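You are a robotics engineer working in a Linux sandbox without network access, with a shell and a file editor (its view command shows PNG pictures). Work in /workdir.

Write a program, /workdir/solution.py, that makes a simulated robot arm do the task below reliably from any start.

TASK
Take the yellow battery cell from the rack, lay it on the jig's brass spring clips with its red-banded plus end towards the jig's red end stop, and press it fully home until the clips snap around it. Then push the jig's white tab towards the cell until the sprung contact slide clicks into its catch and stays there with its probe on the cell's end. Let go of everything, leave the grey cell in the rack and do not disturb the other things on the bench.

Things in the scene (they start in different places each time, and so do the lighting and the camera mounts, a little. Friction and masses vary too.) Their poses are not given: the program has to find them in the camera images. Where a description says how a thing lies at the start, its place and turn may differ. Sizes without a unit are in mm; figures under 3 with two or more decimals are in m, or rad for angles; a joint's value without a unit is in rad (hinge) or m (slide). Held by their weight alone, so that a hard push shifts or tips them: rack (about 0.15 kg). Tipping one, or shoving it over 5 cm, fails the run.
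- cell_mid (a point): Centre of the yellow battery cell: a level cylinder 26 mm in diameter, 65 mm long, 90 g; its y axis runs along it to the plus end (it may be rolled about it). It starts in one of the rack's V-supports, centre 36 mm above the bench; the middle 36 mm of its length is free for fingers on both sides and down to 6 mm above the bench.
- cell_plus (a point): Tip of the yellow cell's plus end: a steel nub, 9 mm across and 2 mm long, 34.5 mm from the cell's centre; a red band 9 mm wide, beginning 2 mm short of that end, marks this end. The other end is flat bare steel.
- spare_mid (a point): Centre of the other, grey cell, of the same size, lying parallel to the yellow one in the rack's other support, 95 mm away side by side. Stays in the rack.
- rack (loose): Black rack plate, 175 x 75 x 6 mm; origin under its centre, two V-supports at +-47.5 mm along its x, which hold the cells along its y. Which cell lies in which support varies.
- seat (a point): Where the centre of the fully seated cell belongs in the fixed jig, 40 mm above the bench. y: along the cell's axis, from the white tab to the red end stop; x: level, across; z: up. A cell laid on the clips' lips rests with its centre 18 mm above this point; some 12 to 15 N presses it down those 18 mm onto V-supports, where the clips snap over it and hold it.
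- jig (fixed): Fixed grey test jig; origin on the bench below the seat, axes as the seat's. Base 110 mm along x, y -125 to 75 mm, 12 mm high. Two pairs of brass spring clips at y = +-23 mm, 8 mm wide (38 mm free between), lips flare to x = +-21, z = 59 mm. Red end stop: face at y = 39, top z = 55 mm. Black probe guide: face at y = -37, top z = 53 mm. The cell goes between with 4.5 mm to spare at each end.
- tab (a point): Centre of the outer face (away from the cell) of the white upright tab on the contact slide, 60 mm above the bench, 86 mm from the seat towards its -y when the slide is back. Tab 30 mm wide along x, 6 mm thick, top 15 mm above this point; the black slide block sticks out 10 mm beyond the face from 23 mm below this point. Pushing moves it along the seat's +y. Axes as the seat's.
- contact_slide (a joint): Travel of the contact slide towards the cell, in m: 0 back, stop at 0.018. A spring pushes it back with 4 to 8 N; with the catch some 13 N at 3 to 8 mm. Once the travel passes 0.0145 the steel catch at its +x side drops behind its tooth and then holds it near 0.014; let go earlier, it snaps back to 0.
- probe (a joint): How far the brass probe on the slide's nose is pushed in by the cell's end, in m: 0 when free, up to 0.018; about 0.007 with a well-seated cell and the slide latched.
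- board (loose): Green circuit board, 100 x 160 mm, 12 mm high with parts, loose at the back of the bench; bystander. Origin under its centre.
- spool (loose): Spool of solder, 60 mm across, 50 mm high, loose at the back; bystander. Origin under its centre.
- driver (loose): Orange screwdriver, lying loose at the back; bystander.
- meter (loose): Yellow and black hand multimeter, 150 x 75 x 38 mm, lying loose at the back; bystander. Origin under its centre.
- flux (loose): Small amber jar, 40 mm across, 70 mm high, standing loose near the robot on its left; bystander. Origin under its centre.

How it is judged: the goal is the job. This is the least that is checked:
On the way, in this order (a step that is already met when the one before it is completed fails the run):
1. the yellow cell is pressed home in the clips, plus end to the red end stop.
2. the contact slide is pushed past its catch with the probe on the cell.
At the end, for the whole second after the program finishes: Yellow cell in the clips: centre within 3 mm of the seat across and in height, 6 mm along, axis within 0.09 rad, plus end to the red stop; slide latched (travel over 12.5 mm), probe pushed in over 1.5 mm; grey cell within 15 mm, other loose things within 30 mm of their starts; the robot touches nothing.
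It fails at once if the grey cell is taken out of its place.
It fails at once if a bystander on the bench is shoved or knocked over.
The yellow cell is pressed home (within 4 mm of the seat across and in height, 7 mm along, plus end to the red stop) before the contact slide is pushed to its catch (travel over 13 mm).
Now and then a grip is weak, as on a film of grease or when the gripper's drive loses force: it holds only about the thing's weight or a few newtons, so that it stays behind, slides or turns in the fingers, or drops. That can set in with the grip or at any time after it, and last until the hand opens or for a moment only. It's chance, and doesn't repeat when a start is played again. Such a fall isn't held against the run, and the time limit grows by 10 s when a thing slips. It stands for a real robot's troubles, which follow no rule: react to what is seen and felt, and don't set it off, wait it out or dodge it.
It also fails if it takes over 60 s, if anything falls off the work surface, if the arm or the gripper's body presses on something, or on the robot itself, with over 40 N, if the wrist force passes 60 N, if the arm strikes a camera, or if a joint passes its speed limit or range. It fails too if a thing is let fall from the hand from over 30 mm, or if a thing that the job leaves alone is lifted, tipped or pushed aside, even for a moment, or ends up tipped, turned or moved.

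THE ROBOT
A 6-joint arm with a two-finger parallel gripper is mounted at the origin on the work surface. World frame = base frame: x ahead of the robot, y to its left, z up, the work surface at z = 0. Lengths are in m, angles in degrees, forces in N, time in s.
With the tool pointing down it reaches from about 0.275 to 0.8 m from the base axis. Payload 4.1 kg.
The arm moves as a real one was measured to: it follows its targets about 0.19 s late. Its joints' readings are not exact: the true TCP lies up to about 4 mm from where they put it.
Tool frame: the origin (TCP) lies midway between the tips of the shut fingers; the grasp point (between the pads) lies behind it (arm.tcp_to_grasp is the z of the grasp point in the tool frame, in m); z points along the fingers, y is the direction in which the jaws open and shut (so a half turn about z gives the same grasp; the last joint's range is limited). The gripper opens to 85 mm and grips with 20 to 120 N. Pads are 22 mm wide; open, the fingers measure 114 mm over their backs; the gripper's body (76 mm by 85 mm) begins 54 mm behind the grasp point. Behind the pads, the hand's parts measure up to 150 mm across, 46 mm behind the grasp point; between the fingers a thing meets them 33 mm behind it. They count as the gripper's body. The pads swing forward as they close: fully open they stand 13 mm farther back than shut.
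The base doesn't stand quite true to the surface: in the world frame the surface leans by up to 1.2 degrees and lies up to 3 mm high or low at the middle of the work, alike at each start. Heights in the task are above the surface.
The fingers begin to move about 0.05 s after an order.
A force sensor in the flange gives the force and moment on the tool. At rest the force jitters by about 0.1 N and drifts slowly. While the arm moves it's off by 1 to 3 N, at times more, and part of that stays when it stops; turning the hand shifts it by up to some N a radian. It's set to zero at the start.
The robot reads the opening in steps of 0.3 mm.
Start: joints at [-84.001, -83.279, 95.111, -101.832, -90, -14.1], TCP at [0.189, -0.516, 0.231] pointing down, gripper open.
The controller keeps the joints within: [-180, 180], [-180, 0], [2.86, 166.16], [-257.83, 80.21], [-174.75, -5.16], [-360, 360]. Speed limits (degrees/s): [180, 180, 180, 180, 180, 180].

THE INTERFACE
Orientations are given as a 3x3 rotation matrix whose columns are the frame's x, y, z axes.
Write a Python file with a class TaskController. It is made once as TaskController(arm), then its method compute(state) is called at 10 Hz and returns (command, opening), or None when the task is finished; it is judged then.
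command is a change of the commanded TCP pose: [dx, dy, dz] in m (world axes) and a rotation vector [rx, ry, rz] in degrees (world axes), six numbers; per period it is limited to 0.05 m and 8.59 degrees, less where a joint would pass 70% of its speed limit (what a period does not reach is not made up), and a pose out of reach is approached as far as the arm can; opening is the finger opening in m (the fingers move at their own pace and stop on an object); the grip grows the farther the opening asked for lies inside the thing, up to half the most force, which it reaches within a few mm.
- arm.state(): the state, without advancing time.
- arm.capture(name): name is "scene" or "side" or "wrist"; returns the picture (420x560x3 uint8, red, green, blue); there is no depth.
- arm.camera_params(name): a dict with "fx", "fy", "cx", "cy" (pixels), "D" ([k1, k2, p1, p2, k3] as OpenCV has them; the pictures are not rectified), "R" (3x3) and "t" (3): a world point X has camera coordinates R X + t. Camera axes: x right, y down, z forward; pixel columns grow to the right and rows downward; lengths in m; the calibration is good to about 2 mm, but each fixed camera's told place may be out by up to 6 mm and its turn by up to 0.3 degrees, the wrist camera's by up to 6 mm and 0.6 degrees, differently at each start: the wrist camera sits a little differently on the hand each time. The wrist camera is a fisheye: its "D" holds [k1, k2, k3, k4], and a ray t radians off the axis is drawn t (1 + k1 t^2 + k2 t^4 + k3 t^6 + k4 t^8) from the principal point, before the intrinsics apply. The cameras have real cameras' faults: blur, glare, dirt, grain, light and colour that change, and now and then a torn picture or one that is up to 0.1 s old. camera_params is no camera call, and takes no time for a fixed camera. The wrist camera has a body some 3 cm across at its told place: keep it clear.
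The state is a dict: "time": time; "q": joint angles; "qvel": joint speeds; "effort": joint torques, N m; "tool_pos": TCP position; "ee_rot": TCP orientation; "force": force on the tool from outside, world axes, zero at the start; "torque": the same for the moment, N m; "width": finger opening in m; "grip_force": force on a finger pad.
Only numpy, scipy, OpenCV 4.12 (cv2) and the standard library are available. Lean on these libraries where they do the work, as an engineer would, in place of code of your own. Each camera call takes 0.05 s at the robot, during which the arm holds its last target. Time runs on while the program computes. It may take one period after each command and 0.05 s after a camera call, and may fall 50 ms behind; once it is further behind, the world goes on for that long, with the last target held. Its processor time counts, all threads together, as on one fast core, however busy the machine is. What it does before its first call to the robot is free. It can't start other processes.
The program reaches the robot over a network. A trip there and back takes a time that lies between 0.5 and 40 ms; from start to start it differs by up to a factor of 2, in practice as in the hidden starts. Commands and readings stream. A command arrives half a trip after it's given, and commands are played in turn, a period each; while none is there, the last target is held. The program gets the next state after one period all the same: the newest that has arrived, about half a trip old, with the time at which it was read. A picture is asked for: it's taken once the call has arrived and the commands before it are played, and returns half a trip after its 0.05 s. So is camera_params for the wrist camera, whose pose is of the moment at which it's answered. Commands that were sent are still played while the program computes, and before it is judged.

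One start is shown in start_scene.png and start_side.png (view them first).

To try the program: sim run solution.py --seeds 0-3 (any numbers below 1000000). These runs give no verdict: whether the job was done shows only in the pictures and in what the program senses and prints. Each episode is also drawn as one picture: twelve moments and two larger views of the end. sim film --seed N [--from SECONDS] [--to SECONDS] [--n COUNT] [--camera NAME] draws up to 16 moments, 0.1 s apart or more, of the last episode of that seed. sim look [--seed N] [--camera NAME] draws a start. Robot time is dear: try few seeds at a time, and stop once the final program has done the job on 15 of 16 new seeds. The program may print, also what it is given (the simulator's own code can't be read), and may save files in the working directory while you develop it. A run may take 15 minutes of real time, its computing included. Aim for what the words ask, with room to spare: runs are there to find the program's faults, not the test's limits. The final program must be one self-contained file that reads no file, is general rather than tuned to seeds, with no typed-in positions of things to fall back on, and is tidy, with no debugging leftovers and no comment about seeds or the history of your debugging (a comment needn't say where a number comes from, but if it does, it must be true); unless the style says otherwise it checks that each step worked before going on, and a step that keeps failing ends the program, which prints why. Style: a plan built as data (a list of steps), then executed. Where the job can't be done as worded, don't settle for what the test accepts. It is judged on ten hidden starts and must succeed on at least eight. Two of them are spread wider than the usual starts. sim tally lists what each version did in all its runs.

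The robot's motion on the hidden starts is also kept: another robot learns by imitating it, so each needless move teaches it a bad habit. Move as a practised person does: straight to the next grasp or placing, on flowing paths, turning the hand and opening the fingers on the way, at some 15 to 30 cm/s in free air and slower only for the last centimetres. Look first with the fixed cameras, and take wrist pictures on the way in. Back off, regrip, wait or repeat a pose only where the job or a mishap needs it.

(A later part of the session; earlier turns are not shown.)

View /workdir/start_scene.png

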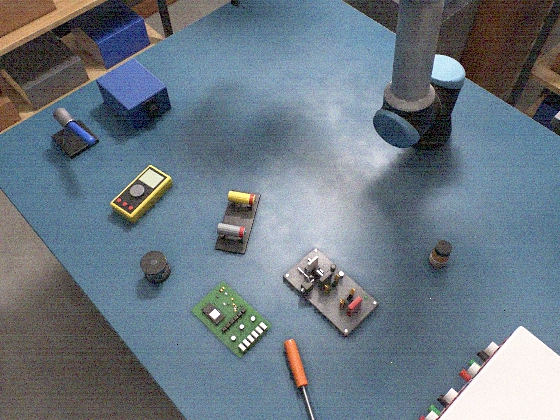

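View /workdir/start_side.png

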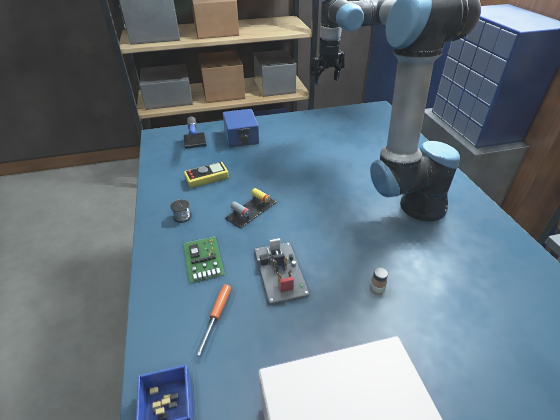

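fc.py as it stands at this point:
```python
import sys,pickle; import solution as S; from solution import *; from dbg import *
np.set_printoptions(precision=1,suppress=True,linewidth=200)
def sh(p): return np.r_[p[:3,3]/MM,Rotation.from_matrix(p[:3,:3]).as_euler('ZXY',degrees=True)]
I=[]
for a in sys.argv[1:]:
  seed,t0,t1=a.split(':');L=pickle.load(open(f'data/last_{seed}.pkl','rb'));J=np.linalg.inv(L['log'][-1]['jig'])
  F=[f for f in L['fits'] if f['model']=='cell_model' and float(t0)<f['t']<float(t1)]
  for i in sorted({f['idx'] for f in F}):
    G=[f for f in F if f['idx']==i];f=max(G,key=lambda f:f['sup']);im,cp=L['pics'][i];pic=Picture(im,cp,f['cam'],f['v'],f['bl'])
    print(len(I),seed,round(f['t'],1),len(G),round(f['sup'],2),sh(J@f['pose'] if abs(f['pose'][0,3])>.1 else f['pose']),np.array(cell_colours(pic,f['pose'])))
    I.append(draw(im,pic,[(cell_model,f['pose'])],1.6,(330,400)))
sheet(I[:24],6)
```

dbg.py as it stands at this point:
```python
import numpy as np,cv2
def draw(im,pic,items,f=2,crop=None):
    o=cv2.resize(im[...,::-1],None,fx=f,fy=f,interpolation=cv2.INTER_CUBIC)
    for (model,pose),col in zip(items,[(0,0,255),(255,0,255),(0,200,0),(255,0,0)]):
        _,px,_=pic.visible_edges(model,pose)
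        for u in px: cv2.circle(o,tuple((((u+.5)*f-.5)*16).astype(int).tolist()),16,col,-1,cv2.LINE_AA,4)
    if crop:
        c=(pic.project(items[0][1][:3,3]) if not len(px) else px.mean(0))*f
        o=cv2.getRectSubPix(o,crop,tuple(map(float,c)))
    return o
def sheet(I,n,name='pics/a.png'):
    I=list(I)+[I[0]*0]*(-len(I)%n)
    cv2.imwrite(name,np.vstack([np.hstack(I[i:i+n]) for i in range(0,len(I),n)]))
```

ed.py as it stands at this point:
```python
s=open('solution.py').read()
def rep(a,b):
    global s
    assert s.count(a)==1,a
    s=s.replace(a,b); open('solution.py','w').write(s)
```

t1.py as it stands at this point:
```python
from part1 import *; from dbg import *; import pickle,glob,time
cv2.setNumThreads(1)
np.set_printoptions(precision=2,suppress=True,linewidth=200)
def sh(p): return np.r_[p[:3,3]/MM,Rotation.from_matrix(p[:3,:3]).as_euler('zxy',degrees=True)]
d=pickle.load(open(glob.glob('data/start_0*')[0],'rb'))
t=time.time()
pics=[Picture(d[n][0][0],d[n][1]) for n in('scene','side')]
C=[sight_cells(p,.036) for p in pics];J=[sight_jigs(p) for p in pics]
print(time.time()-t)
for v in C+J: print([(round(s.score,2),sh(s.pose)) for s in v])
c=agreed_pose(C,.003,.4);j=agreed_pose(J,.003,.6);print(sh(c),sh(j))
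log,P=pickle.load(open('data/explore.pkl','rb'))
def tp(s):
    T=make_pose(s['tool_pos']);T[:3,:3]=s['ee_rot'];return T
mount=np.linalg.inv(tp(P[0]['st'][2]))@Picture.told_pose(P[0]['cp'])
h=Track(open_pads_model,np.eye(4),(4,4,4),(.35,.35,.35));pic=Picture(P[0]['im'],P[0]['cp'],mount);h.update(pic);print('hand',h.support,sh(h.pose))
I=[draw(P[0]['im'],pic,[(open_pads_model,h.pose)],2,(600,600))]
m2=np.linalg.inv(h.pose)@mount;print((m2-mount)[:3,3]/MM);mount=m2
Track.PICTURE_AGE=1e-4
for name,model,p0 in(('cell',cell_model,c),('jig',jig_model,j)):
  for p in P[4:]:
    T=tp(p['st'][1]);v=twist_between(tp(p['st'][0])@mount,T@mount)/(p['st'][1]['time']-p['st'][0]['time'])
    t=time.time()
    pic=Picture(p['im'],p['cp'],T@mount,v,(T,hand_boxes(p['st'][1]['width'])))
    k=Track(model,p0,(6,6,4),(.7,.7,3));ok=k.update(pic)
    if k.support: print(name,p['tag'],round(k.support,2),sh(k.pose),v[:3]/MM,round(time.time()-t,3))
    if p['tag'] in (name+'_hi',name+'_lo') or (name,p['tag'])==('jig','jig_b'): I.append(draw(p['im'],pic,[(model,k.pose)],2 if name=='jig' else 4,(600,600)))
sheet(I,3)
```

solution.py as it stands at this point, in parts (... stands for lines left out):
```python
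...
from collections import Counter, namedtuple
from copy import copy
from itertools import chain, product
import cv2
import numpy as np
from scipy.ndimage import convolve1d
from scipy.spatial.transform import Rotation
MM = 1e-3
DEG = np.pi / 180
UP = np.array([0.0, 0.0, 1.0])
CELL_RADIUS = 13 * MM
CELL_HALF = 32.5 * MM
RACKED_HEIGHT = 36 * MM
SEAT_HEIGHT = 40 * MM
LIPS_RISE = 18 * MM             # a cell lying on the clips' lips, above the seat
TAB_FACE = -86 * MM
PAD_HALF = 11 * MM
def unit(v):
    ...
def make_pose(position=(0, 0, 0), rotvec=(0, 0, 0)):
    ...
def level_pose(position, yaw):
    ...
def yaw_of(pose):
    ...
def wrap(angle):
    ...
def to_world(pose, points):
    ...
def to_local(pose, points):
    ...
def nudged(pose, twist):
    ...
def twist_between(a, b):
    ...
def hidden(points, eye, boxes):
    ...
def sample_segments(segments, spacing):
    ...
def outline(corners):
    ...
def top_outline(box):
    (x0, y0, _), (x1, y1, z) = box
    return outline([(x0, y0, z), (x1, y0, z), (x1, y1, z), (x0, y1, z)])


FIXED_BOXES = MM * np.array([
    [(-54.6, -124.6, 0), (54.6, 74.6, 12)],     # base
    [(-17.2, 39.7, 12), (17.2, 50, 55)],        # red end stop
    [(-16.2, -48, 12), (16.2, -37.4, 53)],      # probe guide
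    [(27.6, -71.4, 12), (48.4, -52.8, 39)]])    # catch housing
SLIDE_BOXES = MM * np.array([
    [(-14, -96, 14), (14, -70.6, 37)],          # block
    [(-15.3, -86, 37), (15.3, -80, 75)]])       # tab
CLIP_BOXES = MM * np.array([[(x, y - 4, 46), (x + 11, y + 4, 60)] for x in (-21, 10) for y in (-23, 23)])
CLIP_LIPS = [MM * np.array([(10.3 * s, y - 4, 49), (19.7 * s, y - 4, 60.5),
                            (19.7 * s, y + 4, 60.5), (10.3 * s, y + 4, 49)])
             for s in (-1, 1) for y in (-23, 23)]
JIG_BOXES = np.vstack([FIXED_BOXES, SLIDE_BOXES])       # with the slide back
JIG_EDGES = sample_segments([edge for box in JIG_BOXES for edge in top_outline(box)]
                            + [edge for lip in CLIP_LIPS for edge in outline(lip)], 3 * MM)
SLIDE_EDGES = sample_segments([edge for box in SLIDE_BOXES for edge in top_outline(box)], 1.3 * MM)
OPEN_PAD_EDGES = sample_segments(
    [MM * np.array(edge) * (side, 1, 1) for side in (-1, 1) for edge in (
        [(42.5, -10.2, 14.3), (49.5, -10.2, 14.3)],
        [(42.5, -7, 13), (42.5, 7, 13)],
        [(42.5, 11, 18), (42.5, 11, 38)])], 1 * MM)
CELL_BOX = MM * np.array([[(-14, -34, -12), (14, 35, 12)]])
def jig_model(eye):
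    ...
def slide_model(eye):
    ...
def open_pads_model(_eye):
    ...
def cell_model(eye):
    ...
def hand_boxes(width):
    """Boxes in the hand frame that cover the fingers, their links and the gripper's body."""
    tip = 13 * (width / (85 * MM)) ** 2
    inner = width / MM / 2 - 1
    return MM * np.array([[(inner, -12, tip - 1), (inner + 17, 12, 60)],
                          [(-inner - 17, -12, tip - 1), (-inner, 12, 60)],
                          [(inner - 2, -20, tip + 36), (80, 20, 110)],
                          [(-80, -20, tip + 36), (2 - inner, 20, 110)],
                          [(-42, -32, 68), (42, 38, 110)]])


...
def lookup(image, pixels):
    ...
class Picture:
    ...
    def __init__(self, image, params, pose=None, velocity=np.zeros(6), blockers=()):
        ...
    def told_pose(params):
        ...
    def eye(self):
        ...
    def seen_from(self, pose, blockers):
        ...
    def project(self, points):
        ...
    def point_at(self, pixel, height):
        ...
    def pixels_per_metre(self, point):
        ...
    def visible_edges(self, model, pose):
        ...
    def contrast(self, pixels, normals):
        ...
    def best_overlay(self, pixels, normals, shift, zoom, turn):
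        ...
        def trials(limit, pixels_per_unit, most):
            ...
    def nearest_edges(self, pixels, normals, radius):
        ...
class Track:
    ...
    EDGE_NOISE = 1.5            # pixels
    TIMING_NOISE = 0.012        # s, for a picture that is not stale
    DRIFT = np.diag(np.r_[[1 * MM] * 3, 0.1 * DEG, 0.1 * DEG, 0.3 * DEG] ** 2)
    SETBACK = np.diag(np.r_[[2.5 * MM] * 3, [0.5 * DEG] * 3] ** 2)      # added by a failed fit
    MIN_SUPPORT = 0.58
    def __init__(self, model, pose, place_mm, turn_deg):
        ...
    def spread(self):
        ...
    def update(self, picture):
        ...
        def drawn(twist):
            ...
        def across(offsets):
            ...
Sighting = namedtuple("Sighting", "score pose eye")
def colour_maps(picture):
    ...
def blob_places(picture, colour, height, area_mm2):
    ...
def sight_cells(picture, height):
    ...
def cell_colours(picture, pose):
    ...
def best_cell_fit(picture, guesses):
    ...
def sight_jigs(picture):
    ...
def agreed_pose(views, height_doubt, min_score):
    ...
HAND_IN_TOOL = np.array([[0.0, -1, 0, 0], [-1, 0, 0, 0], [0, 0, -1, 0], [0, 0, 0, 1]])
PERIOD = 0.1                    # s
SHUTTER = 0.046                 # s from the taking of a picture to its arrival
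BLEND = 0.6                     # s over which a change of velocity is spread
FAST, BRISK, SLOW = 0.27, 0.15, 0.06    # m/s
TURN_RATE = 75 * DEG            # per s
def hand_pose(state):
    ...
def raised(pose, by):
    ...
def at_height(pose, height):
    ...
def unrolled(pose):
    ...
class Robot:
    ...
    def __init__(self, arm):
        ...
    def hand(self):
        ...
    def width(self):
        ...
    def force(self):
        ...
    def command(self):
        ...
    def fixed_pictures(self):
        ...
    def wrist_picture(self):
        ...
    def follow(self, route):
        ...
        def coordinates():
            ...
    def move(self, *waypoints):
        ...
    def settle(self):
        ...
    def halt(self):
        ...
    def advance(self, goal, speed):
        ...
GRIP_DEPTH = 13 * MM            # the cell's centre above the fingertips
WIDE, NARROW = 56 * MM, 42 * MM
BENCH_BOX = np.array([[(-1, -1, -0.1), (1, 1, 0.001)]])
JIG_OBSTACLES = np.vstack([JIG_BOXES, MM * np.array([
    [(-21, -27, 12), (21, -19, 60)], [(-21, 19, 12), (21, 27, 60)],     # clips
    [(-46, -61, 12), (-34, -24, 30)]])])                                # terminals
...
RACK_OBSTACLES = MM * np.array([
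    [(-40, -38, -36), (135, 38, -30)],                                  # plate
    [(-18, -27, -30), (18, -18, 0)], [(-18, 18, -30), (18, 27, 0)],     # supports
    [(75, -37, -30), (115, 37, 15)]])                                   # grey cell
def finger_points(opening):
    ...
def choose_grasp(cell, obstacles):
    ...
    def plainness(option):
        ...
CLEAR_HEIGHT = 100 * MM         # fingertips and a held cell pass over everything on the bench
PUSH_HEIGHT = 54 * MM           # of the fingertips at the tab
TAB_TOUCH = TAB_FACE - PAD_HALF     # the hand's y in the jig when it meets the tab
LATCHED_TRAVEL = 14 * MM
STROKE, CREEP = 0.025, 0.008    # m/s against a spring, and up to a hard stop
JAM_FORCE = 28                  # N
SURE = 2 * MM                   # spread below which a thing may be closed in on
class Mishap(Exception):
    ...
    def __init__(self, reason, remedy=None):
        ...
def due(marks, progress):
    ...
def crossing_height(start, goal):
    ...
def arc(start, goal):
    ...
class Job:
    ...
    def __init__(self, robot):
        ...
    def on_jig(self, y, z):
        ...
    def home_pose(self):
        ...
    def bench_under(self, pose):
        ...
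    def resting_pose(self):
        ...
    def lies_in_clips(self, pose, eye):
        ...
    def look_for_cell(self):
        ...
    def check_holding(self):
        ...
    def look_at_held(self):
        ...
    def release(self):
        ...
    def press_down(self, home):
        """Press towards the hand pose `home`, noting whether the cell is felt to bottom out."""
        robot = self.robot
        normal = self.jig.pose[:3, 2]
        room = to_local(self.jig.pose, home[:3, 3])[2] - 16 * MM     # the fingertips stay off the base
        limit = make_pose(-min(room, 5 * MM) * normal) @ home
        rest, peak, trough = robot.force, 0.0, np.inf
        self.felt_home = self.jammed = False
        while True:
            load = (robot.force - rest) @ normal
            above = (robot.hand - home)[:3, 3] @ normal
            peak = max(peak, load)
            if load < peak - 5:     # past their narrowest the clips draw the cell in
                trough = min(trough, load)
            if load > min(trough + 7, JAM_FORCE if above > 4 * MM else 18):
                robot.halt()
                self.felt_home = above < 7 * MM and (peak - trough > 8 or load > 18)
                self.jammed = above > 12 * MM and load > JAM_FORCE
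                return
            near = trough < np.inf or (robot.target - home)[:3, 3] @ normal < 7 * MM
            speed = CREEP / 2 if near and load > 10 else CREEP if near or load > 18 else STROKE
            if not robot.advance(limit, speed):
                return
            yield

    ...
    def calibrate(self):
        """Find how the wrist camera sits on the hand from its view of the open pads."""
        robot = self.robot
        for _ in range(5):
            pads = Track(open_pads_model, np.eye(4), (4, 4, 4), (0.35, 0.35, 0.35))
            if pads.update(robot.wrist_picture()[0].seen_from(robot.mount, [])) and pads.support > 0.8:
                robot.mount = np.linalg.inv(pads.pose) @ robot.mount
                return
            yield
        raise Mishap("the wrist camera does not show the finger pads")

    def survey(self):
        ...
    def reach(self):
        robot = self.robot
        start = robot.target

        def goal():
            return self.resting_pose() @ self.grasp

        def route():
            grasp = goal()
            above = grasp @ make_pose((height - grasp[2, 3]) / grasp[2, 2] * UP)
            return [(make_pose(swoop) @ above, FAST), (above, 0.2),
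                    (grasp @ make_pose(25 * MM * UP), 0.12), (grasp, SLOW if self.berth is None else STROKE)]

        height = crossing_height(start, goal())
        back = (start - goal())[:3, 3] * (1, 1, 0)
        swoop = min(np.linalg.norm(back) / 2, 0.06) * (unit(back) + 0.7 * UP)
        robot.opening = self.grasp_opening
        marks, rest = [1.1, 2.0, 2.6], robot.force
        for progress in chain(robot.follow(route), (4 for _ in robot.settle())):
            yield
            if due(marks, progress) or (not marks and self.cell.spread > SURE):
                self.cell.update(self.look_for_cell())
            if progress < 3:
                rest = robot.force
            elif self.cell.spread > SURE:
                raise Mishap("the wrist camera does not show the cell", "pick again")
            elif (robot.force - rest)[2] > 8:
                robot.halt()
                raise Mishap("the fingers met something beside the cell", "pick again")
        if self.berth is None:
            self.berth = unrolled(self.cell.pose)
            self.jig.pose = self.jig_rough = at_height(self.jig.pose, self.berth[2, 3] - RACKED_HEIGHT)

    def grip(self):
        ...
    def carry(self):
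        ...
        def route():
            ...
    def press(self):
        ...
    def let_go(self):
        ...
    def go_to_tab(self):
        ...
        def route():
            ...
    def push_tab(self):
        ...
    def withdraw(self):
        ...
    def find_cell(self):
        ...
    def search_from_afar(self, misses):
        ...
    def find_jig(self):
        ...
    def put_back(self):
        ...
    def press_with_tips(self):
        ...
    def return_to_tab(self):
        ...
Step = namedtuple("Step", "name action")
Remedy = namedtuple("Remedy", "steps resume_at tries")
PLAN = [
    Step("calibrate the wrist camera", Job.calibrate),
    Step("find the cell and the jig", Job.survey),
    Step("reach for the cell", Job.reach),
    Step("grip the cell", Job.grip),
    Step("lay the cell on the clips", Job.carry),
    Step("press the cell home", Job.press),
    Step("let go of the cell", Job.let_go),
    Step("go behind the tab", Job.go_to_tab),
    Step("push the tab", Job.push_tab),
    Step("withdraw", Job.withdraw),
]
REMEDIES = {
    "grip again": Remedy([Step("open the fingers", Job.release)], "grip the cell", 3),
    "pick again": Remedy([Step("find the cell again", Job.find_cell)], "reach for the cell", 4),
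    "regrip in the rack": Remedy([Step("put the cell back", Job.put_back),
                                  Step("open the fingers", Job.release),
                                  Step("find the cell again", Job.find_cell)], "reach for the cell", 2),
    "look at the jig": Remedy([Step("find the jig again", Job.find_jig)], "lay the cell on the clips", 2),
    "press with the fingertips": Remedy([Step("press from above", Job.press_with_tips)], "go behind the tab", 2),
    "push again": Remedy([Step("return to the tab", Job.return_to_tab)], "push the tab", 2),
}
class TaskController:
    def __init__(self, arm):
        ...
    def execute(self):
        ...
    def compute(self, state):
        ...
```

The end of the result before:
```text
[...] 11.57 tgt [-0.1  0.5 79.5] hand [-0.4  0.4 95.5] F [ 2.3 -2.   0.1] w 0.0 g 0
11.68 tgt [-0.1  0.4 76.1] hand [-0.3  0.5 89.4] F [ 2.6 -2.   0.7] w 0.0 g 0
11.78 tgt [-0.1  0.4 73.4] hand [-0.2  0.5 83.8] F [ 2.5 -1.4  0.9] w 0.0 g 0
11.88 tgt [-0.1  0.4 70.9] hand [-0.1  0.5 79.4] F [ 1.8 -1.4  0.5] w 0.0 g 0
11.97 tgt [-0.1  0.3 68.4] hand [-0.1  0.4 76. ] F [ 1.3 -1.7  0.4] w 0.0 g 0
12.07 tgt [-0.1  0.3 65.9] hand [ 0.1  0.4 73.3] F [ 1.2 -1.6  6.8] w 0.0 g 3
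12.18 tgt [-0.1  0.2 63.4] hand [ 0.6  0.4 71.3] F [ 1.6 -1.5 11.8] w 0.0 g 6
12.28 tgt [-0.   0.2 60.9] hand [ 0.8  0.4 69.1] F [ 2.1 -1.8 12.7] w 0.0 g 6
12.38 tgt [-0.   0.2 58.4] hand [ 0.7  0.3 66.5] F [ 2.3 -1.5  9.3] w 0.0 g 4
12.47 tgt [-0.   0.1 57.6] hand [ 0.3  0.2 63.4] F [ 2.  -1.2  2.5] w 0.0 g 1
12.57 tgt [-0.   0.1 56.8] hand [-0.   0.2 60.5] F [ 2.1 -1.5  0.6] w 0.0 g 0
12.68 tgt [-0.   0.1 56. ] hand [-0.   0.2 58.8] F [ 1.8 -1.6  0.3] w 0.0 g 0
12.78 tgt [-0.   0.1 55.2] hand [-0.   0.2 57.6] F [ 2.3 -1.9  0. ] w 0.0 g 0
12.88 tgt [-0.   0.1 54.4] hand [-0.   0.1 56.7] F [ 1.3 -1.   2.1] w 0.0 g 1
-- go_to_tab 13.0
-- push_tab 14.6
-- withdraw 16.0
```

```bash
cd /workdir; cat > summ.py <<'E'
import sys,pickle; from solution import *
np.set_printoptions(precision=1,suppress=True,linewidth=220)
for seed in sys.argv[1:]:
  L=pickle.load(open(f'data/last_{seed}.pkl','rb'));G=L['log'];J=np.linalg.inv(G[-1]['jig'])
  try:
    l=[l for l in G if l['step']=='let_go'][-1]; w=[l for l in G if l['step']=='withdraw'][0]
    F=lambda m:[f for f in L['fits'] if f['model']==m]
    c=F('cell_model')[-2:];s=F('slide_model')[-2:]
    print(seed,'jigz %.1f'%(G[-1]['jig'][2,3]/MM),'held',l['held'][:3,3]/MM,'cell at stop',(J@hand_pose(l)@l['held'])[:3,3]/MM,'seen',(J@c[0]['pose'])[:3,3]/MM,'%.2f/%.2f'%(c[0]['sup'],c[1]['sup']),'push %.1f'%((J@hand_pose(w))[1,3]/MM+97),'slide %.1f %.2f/%.2f'%((J@s[0]['pose'])[1,3]/MM,s[0]['sup'],s[1]['sup']),'jig sup',[round(float(f['sup']),2) for f in F('jig_model')],'pads %.2f'%F('open_pads_model')[-1]['sup'])
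  except Exception as e: print(seed,'incomplete',e)
E
python summ.py 1 2 3 4 12 5 6
```

View /workdir/pics/film_10_3.png

```text
1 jigz -5.8 held [ 0.2  0.  12.4] cell at stop [-0.5  0.1 41.9] seen [-0.5  0.8 40.5] 0.75/0.46 push 17.0 slide 14.7 0.85/0.62 jig sup [0.84, 0.85, 0.86] pads 1.00
2 jigz -1.4 held [ 0.1 -2.  16.3] cell at stop [-0.4  0.  38.7] seen [-0.7  0.9 38.6] 0.89/0.44 push 16.9 slide 12.7 0.76/0.40 jig sup [0.8, 0.57, 0.69] pads 1.00
3 jigz -6.5 held [0.6 0.7 8.1] cell at stop [ 0.3  0.  40.7] seen [ 0.3 -0.  40.9] 0.94/0.68 push 17.2 slide 14.7 0.81/0.52 jig sup [0.83, 0.87, 0.79] pads 0.85
4 jigz -8.0 held [ 0.1  0.4 11.3] cell at stop [ 0.1  0.1 42.6] seen [ 0.6  1.  41. ] 0.73/0.53 push 18.0 slide 16.1 0.86/0.46 jig sup [1.0, 0.79, 0.9] pads 0.99
12 jigz -4.9 held [-0.1 -0.  12.5] cell at stop [-0.3  0.  41.7] seen [-0.1  0.8 41. ] 0.72/0.44 push 17.9 slide 15.0 0.86/0.67 jig sup [0.89, 0.82, 0.85] pads 1.00
5 jigz -6.7 held [ 0.6  0.7 10. ] cell at stop [-0.1 -0.  36.8] seen [ 0.  -0.5 40.8] 0.83/0.32 push 17.6 slide 15.2 0.67/0.49 jig sup [0.89, 0.85, 0.75] pads 1.00
6 jigz -6.3 held [0.6 1.4 2.3] cell at stop [ 0.3  0.  37.3] seen [ 0.3 -0.5 41. ] 0.89/0.39 push 17.7 slide 15.1 0.82/0.46 jig sup [0.78, 0.74, 0.79] pads 0.94
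```

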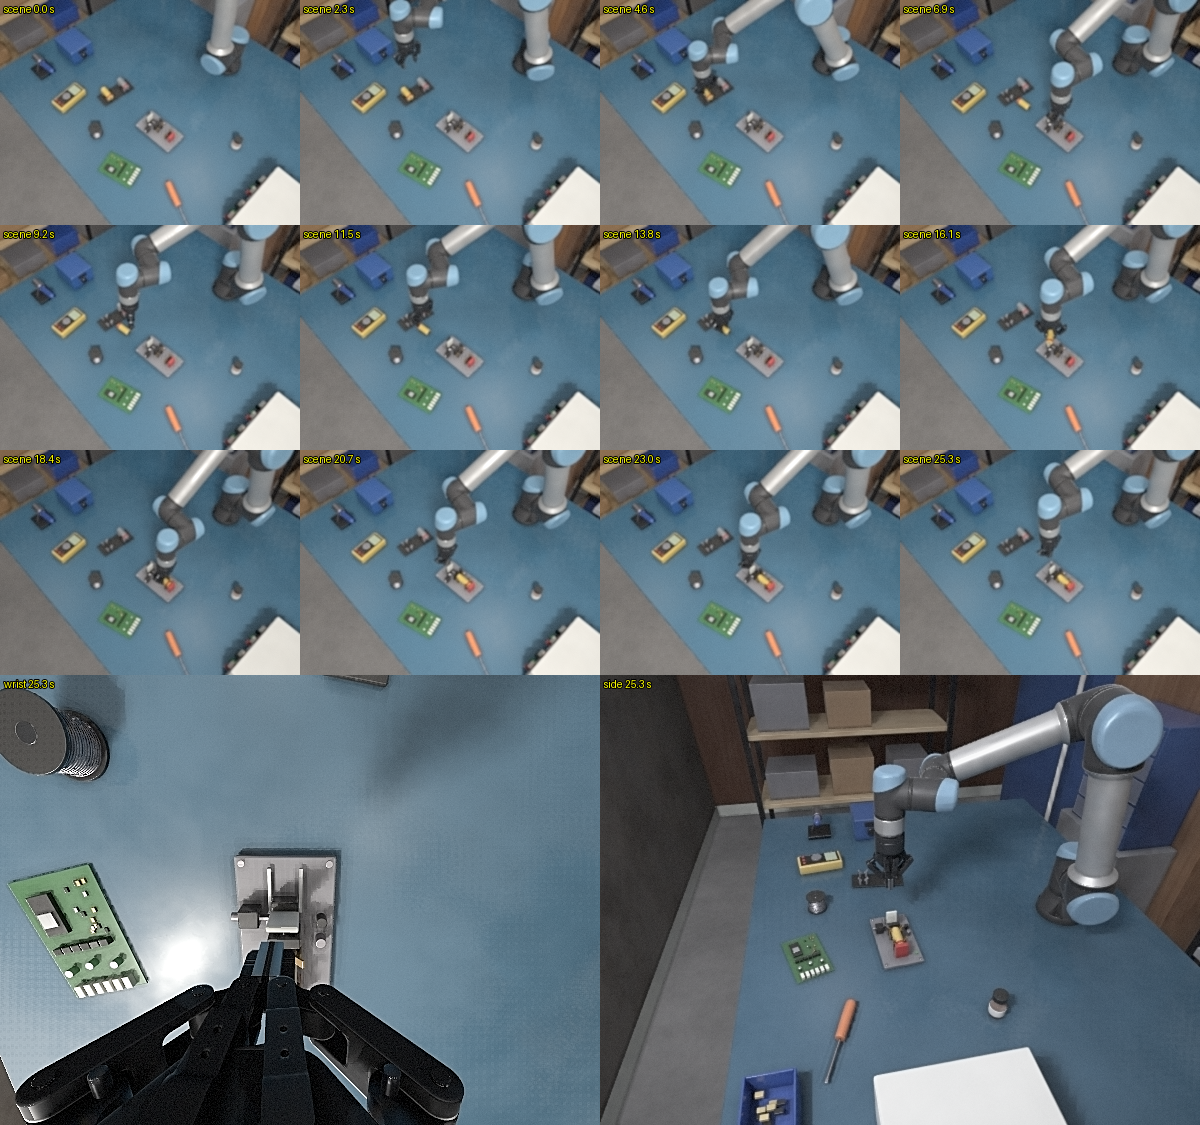

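```bash
cd /workdir; python fc.py 6:0:8 5:0:7; cp pics/a.png pics/b.png; cat > pf.py <<'E'
import sys,pickle; from solution import *; from dbg import *
np.set_printoptions(precision=1,suppress=True,linewidth=220)
I=[]
for seed in sys.argv[1:]:
  L=pickle.load(open(f'data/last_{seed}.pkl','rb'));f=L['fits'][0];im,cp=L['pics'][f['idx']];pic=Picture(im,cp,f['cam'])
  T=Track(open_pads_model,np.eye(4),(4,4,4),(.35,.35,.35));T.update(pic);print(seed,round(T.support,2),T.pose[:3,3]/MM,f['pose'][:3,3]/MM,(np.linalg.inv(T.pose)@f['cam'])[:3,3]/MM,f['cam'][:3,3]/MM)
  I.append(draw(im,pic,[(open_pads_model,T.pose)],3,(900,300)))
sheet(I,2)
E
python pf.py 0 1 2 3 4 5 6 12
```

View /workdir/pics/b.png

View /workdir/pics/a.png

```text
0 6 2.6 1 0.93 [  26.5 -199.2   43.2   -1.1   -1.1   -0.3] [19.7 16.5]
1 6 3.0 1 0.95 [  27.  -198.7   40.2   -1.    -1.    -0.3] [36.1 38. ]
2 6 3.3 1 0.92 [  27.2 -198.9   39.9   -1.    -0.8   -0.3] [36.1 39.3]
3 6 4.6 1 0.93 [ 0.4  0.  11.3 -0.2  0.1 -0. ] [25.8 30.1]
4 6 6.2 1 0.84 [ 0.5  0.7  5.9 -0.1  1.4  0. ] [25.7 24.5]
5 6 6.3 1 0.98 [ 0.6  1.6  3.4 -0.   0.9 -0. ] [25.7 21. ]
6 6 6.7 1 0.9 [ 0.6  1.4  2.3  0.  -0.8 -0. ] [26.3  9.4]
7 5 1.7 1 0.68 [ -76.7 -391.3   44.2   -2.1   -0.5   -0.4] [27.5 12.7]
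8 5 2.1 1 0.95 [ -67.9 -387.    33.5   -2.8   -0.6   -0.4] [38.1 37.2]
9 5 2.4 1 0.93 [ -69.8 -392.7   38.1   -2.8   -0.4   -0.4] [37.8 37.9]
10 5 3.6 1 0.91 [ 0.5 -0.2 12.4  0.   0.1  0. ] [31.7 26.3]
11 5 6.0 1 0.84 [ 0.1 -0.5 13.2 -0.1  0.  -0. ] [25.4 26.1]
12 5 6.2 1 0.91 [ 0.5  0.1 11.8 -0.1  0.2  0. ] [25.2 26.3]
13 5 6.5 1 1.0 [ 0.6  0.7 10.  -0.   0.1  0. ] [25.3 25. ]
0 1.0 [-1.5  1.9  3. ] [-1.6  1.9  3. ] [-14.2 -87.  138.6] [-15.9 -85.3 141.5]
1 1.0 [4.3 1.3 1.6] [4.3 1.3 1.5] [-20.2 -86.4 140. ] [-15.9 -85.2 141.5]
2 1.0 [-0.4  3.2 -0.1] [-0.4  3.2 -0.1] [-15.4 -88.4 141.7] [-15.9 -85.2 141.5]
3 0.85 [-0.1 -2.   3.8] [-0.1 -2.   3.8] [-15.7 -83.1 137.8] [-15.9 -85.2 141.5]
4 1.0 [ 0.3 -1.9 -4.1] [ 0.3 -1.9 -4.1] [-16.1 -83.2 145.7] [-15.9 -85.3 141.5]
5 1.0 [-1.  -5.1 -2.4] [-1.  -5.1 -2.4] [-14.7 -80.  143.9] [-15.9 -85.2 141.5]
6 0.94 [-1.5 -1.1  4.7] [-1.5 -1.1  4.7] [-14.2 -84.  136.8] [-15.9 -85.3 141.5]
12 1.0 [ 1.  -3.1  3.8] [ 1.  -3.1  3.8] [-16.7 -82.  137.7] [-15.9 -85.2 141.5]
```

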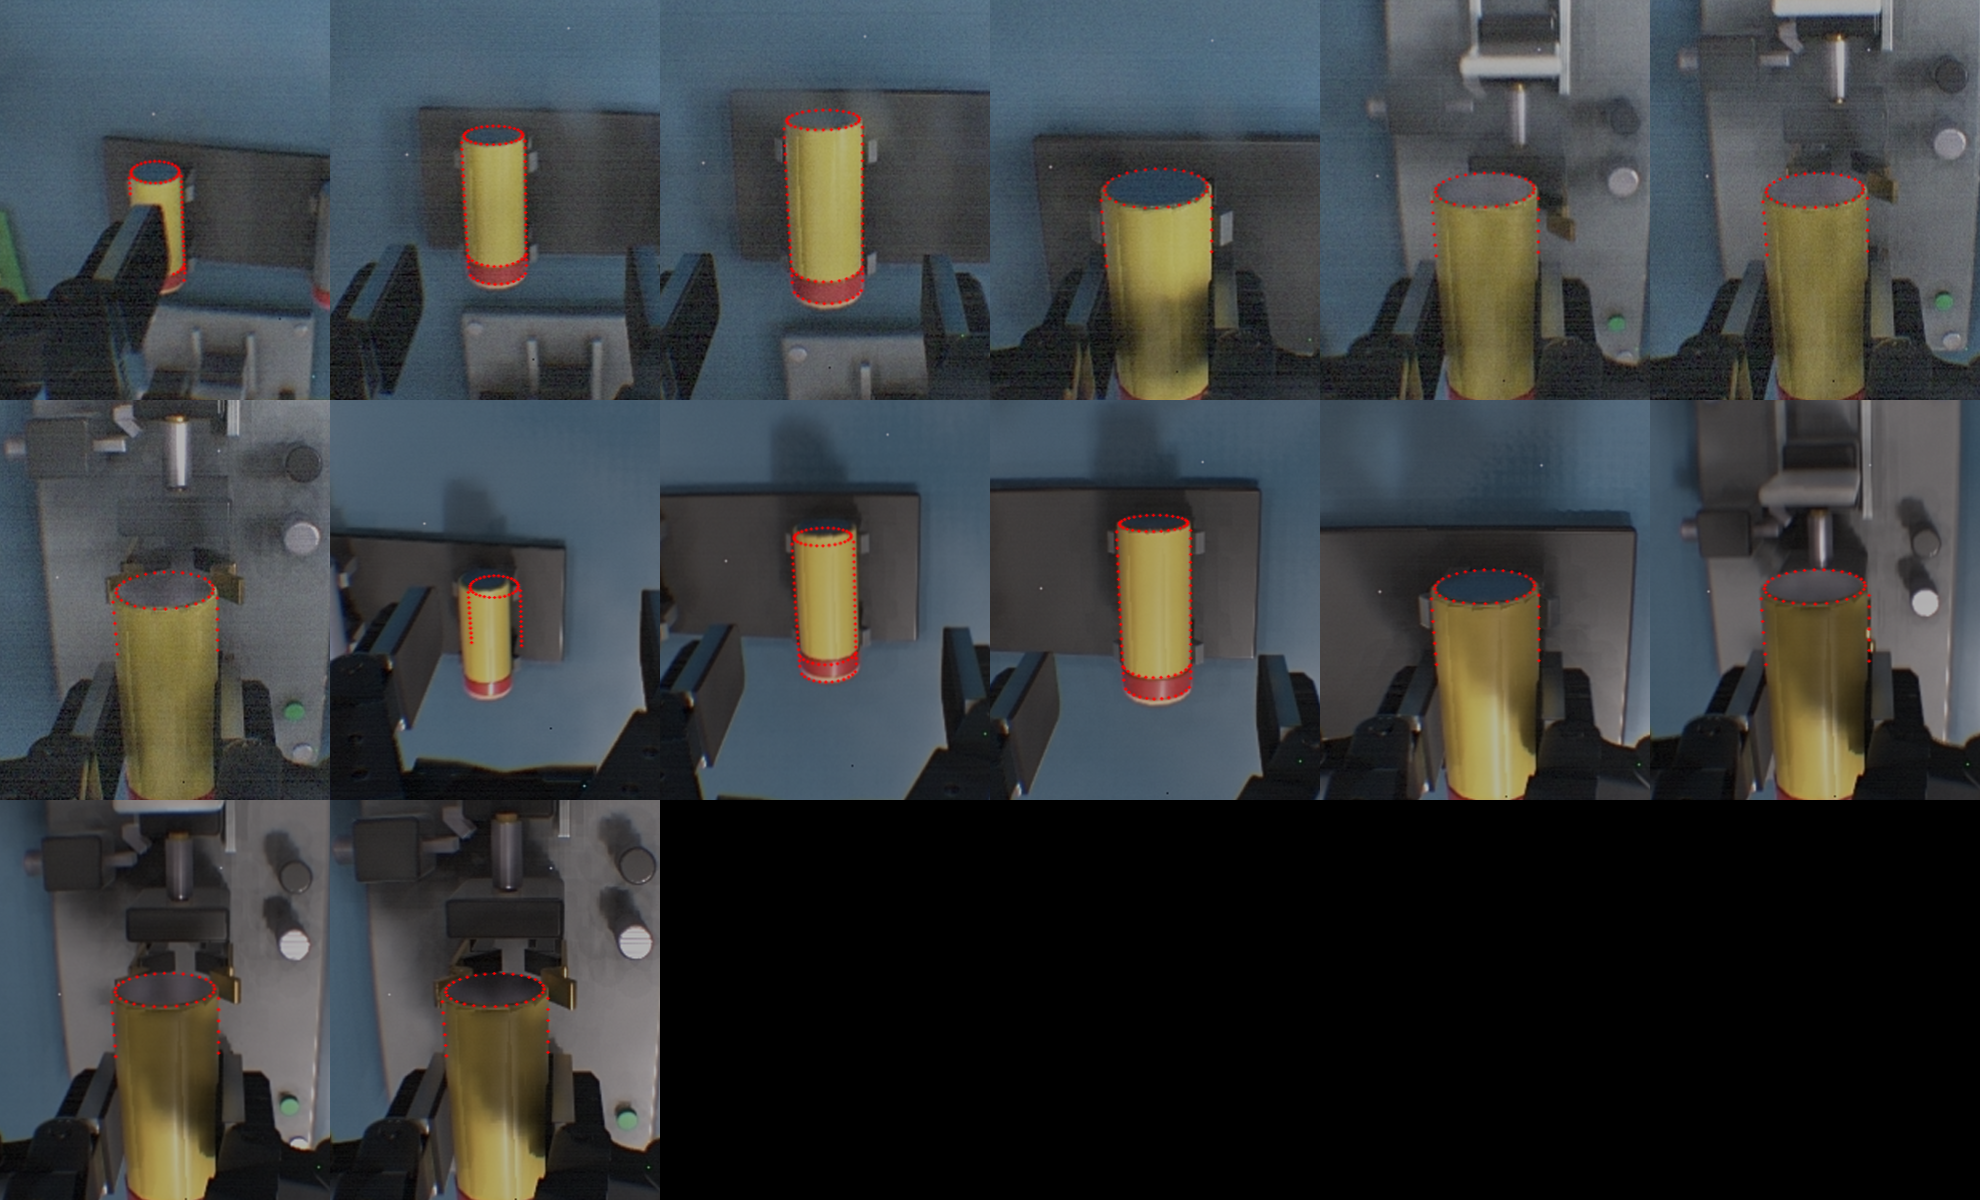

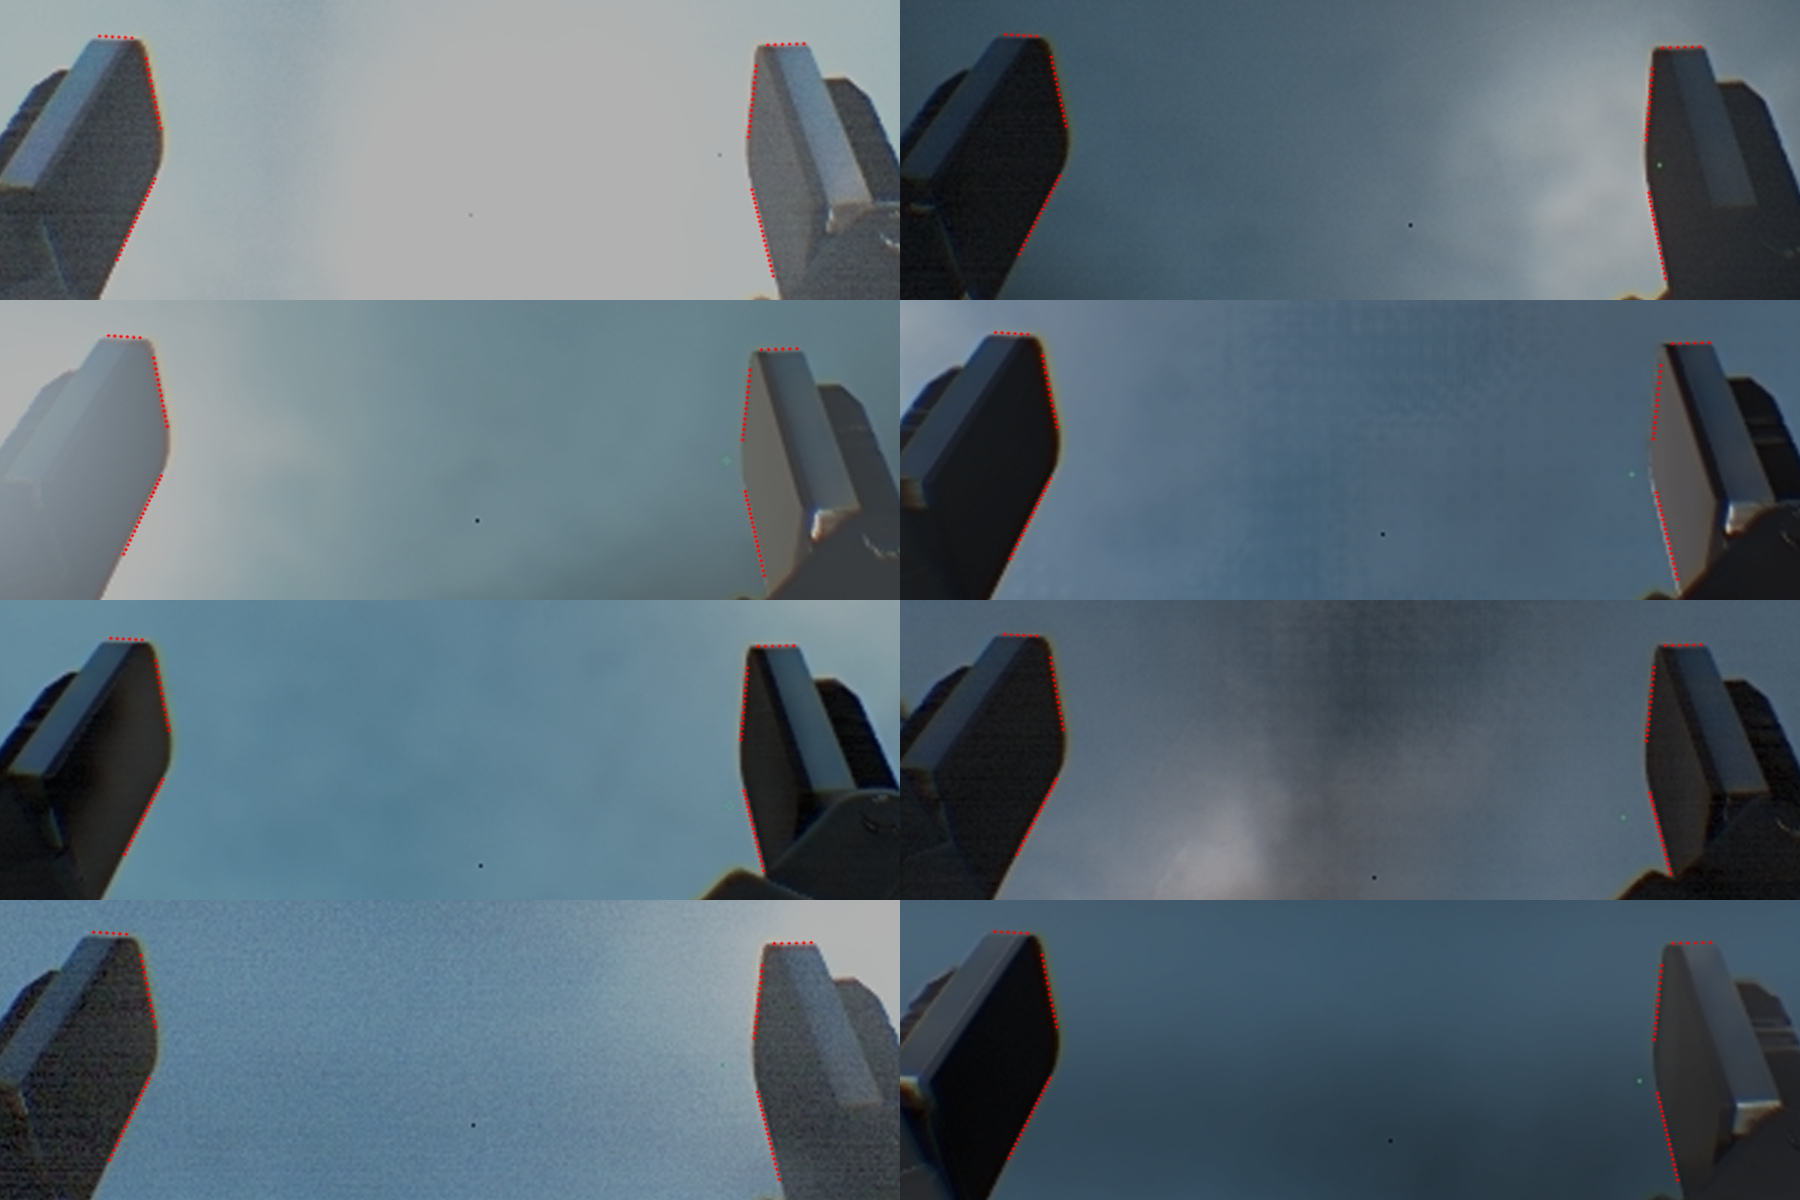

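```bash
cd /workdir; python - <<'E'
import ed; from ed import rep
rep("[(-42, -32, 68), (42, 38, 110)]","[(-42, -10, 76), (42, 38, 110)]")
rep("""        [(42.5, -10.2, 14.3), (49.5, -10.2, 14.3)],
        [(42.5, -7, 13), (42.5, 7, 13)],
        [(42.5, 11, 18), (42.5, 11, 38)])]""","""        [(43.2, -10.2, 14.3), (50, -10.2, 14.3)],
        [(43.2, -7, 13), (43.2, 7, 13)],
        [(43.2, 11, 18), (43.2, 11, 38)])]""")
rep(" and pads.support > 0.8:",":")
rep("JAM_FORCE if above > 4 * MM else 18","JAM_FORCE if above > 7 * MM else 18")
rep("marks, rest = [1.1, 2.0, 2.6]","marks, rest = [1.3, 2.1, 2.7]")
E
for s in $(seq 100 135); do for c in scene side; do sim look --seed $s --camera $c >/dev/null; cp pics/look_$s.png data/look_${s}_$c.png; done; rm pics/look_$s.png; done
cat > det.py <<'E'
import sys,pickle,glob,time; from solution import *; from dbg import *
cv2.setNumThreads(1);np.set_printoptions(precision=0,suppress=True,linewidth=220)
d=pickle.load(open(glob.glob('data/start_0*')[0],'rb'))
def f(v): return ' '.join('%.2f(%d,%d,%d)'%(s.score,s.pose[0,3]/MM,s.pose[1,3]/MM,yaw_of(s.pose)/DEG) for s in sorted(v,key=lambda s:-s.score)[:2]) or 'NONE'
sets=[(s,[(cv2.imread(f'data/look_{s}_{c}.png')[...,::-1].copy(),d[c][1]) for c in('scene','side')]) for s in range(100,136)]
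sets+=[(fn,pickle.load(open(fn,'rb'))['pics'][1:3]) for fn in glob.glob('data/last_*')]
for s,ims in sets:
    t=time.process_time();P=[Picture(*a) for a in ims];C=[sight_cells(p,.036) for p in P];J=[sight_jigs(p) for p in P]
    print(s,'C',f(C[0]),'|',f(C[1]),' J',f(J[0]),'|',f(J[1]),'%.2f'%(time.process_time()-t))
E
python det.py
```

```text
cp: cannot stat 'pics/look_100.png': No such file or directory
cp: cannot stat 'pics/look_100.png': No such file or directory
rm: cannot remove 'pics/look_100.png': No such file or directory
cp: cannot stat 'pics/look_101.png': No such file or directory
cp: cannot stat 'pics/look_101.png': No such file or directory
rm: cannot remove 'pics/look_101.png': No such file or directory
cp: cannot stat 'pics/look_102.png': No such file or directory
cp: cannot stat 'pics/look_102.png': No such file or directory
rm: cannot remove 'pics/look_102.png': No such file or directory
cp: cannot stat 'pics/look_103.png': No such file or directory
cp: cannot stat 'pics/look_103.png': No such file or directory
rm: cannot remove 'pics/look_103.png': No such file or directory
cp: cannot stat 'pics/look_104.png': No such file or directory
cp: cannot stat 'pics/look_104.png': No such file or directory
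rm: cannot remove 'pics/look_104.png': No such file or directory
cp: cannot stat 'pics/look_105.png': No such file or directory
cp: cannot stat 'pics/look_105.png': No such file or directory
rm: cannot remove 'pics/look_105.png': No such file or directory
cp: cannot stat 'pics/look_106.png': No such file or directory
cp: cannot stat 'pics/look_106.png': No such file or directory
rm: cannot remove 'pics/look_106.png': No such file or directory
cp: cannot stat 'pics/look_107.png': No such file or directory
cp: cannot stat 'pics/look_107.png': No such file or directory
rm: cannot remove 'pics/look_107.png': No such file or directory
cp: cannot stat 'pics/look_108.png': No such file or directory
cp: cannot stat 'pics/look_108.png': No such file or directory
rm: cannot remove 'pics/look_108.png': No such file or directory
cp: cannot stat 'pics/look_109.png': No such file or directory
cp: cannot stat 'pics/look_109.png': No such file or directory
rm: cannot remove 'pics/look_109.png': No such file or directory
cp: cannot stat 'pics/look_110.png': No such file or directory
cp: cannot stat 'pics/look_110.png': No such file or directory
rm: cannot remove 'pics/look_110.png': No such file or directory
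cp: cannot stat 'pics/look_111.png': No such file or directory
cp: cannot stat 'pics/look_111.png': No such file or directory
rm: cannot remove 'pics/look_111.png': No such file or directory
cp: cannot stat 'pics/look_112.png': No such file or directory
cp: cannot stat 'pics/look_112.png': No such file or directory
rm: cannot remove 'pics/look_112.png': No such file or directory
cp: cannot stat 'pics/look_113.png': No such file or directory
cp: cannot stat 'pics/look_113.png': No such file or directory
rm: cannot remove 'pics/look_113.png': No such file or directory
cp: cannot stat 'pics/look_114.png': No such file or directory
cp: cannot stat 'pics/look_114.png': No such file or directory
rm: cannot remove 'pics/look_114.png': No such file or directory
cp: cannot stat 'pics/look_115.png': No such file or directory
cp: cannot stat 'pics/look_115.png': No such file or directory
rm: cannot remove 'pics/look_115.png': No such file or directory
cp: cannot stat 'pics/look_116.png': No such file or directory
cp: cannot stat 'pics/look_116.png': No such file or directory
rm: cannot remove 'pics/look_116.png': No such file or directory
cp: cannot stat 'pics/look_117.png': No such file or directory
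cp: cannot stat 'pics/look_117.png': No such file or directory
rm: cannot remove 'pics/look_117.png': No such file or directory
cp: cannot stat 'pics/look_118.png': No such file or directory
cp: cannot stat 'pics/look_118.png': No such file or directory
rm: cannot remove 'pics/look_118.png': No such file or directory
cp: cannot stat 'pics/look_119.png': No such file or directory
cp: cannot stat 'pics/look_119.png': No such file or directory
rm: cannot remove 'pics/look_119.png': No such file or directory
cp: cannot stat 'pics/look_120.png': No such file or directory
cp: cannot stat 'pics/look_120.png': No such file or directory
rm: cannot remove 'pics/look_120.png': No such file or directory
cp: cannot stat 'pics/look_121.png': No such file or directory
cp: cannot stat 'pics/look_121.png': No such file or directory
rm: cannot remove 'pics/look_121.png': No such file or directory
cp: cannot stat 'pics/look_122.png': No such file or directory
cp: cannot stat 'pics/look_122.png': No such file or directory
rm: cannot remove 'pics/look_122.png': No such file or directory
cp: cannot stat 'pics/look_123.png': No such file or directory
cp: cannot stat 'pics/look_123.png': No such file or directory
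rm: cannot remove 'pics/look_123.png': No such file or directory
cp: cannot stat 'pics/look_124.png': No such file or directory
cp: cannot stat 'pics/look_124.png': No such file or directory
rm: cannot remove 'pics/look_124.png': No such file or directory
cp: cannot stat 'pics/look_125.png': No such file or directory
cp: cannot stat 'pics/look_125.png': No such file or directory
rm: cannot remove 'pics/look_125.png': No such file or directory
cp: cannot stat 'pics/look_126.png': No such file or directory
cp: cannot stat 'pics/look_126.png': No such file or directory
rm: cannot remove 'pics/look_126.png': No such file or directory
cp: cannot stat 'pics/look_127.png': No such file or directory
cp: cannot stat 'pics/look_127.png': No such file or directory
rm: cannot remove 'pics/look_127.png': No such file or directory
cp: cannot stat 'pics/look_128.png': No such file or directory
cp: cannot stat 'pics/look_128.png': No such file or directory
rm: cannot remove 'pics/look_128.png': No such file or directory
cp: cannot stat 'pics/look_129.png': No such file or directory
cp: cannot stat 'pics/look_129.png': No such file or directory
rm: cannot remove 'pics/look_129.png': No such file or directory
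cp: cannot stat 'pics/look_130.png': No such file or directory
cp: cannot stat 'pics/look_130.png': No such file or directory
rm: cannot remove 'pics/look_130.png': No such file or directory
cp: cannot stat 'pics/look_131.png': No such file or directory
cp: cannot stat 'pics/look_131.png': No such file or directory
rm: cannot remove 'pics/look_131.png': No such file or directory
cp: cannot stat 'pics/look_132.png': No such file or directory
cp: cannot stat 'pics/look_132.png': No such file or directory
rm: cannot remove 'pics/look_132.png': No such file or directory
cp: cannot stat 'pics/look_133.png': No such file or directory
cp: cannot stat 'pics/look_133.png': No such file or directory
rm: cannot remove 'pics/look_133.png': No such file or directory
cp: cannot stat 'pics/look_134.png': No such file or directory
cp: cannot stat 'pics/look_134.png': No such file or directory
rm: cannot remove 'pics/look_134.png': No such file or directory
cp: cannot stat 'pics/look_135.png': No such file or directory
cp: cannot stat 'pics/look_135.png': No such file or directory
rm: cannot remove 'pics/look_135.png': No such file or directory
[ WARN:0@1.088] global loadsave.cpp:275 findDecoder imread_('data/look_100_scene.png'): can't open/read file: check file path/integrity
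Traceback (most recent call last):
  File "/workdir/det.py", line 5, in <module>
    sets=[(s,[(cv2.imread(f'data/look_{s}_{c}.png')[...,::-1].copy(),d[c][1]) for c in('scene','side')]) for s in range(100,136)]
               ~~~~~~~~~~~~~~~~~~~~~~~~~~~~~~~~~~~~^^^^^^^^^^
TypeError: 'NoneType' object is not subscriptable
```

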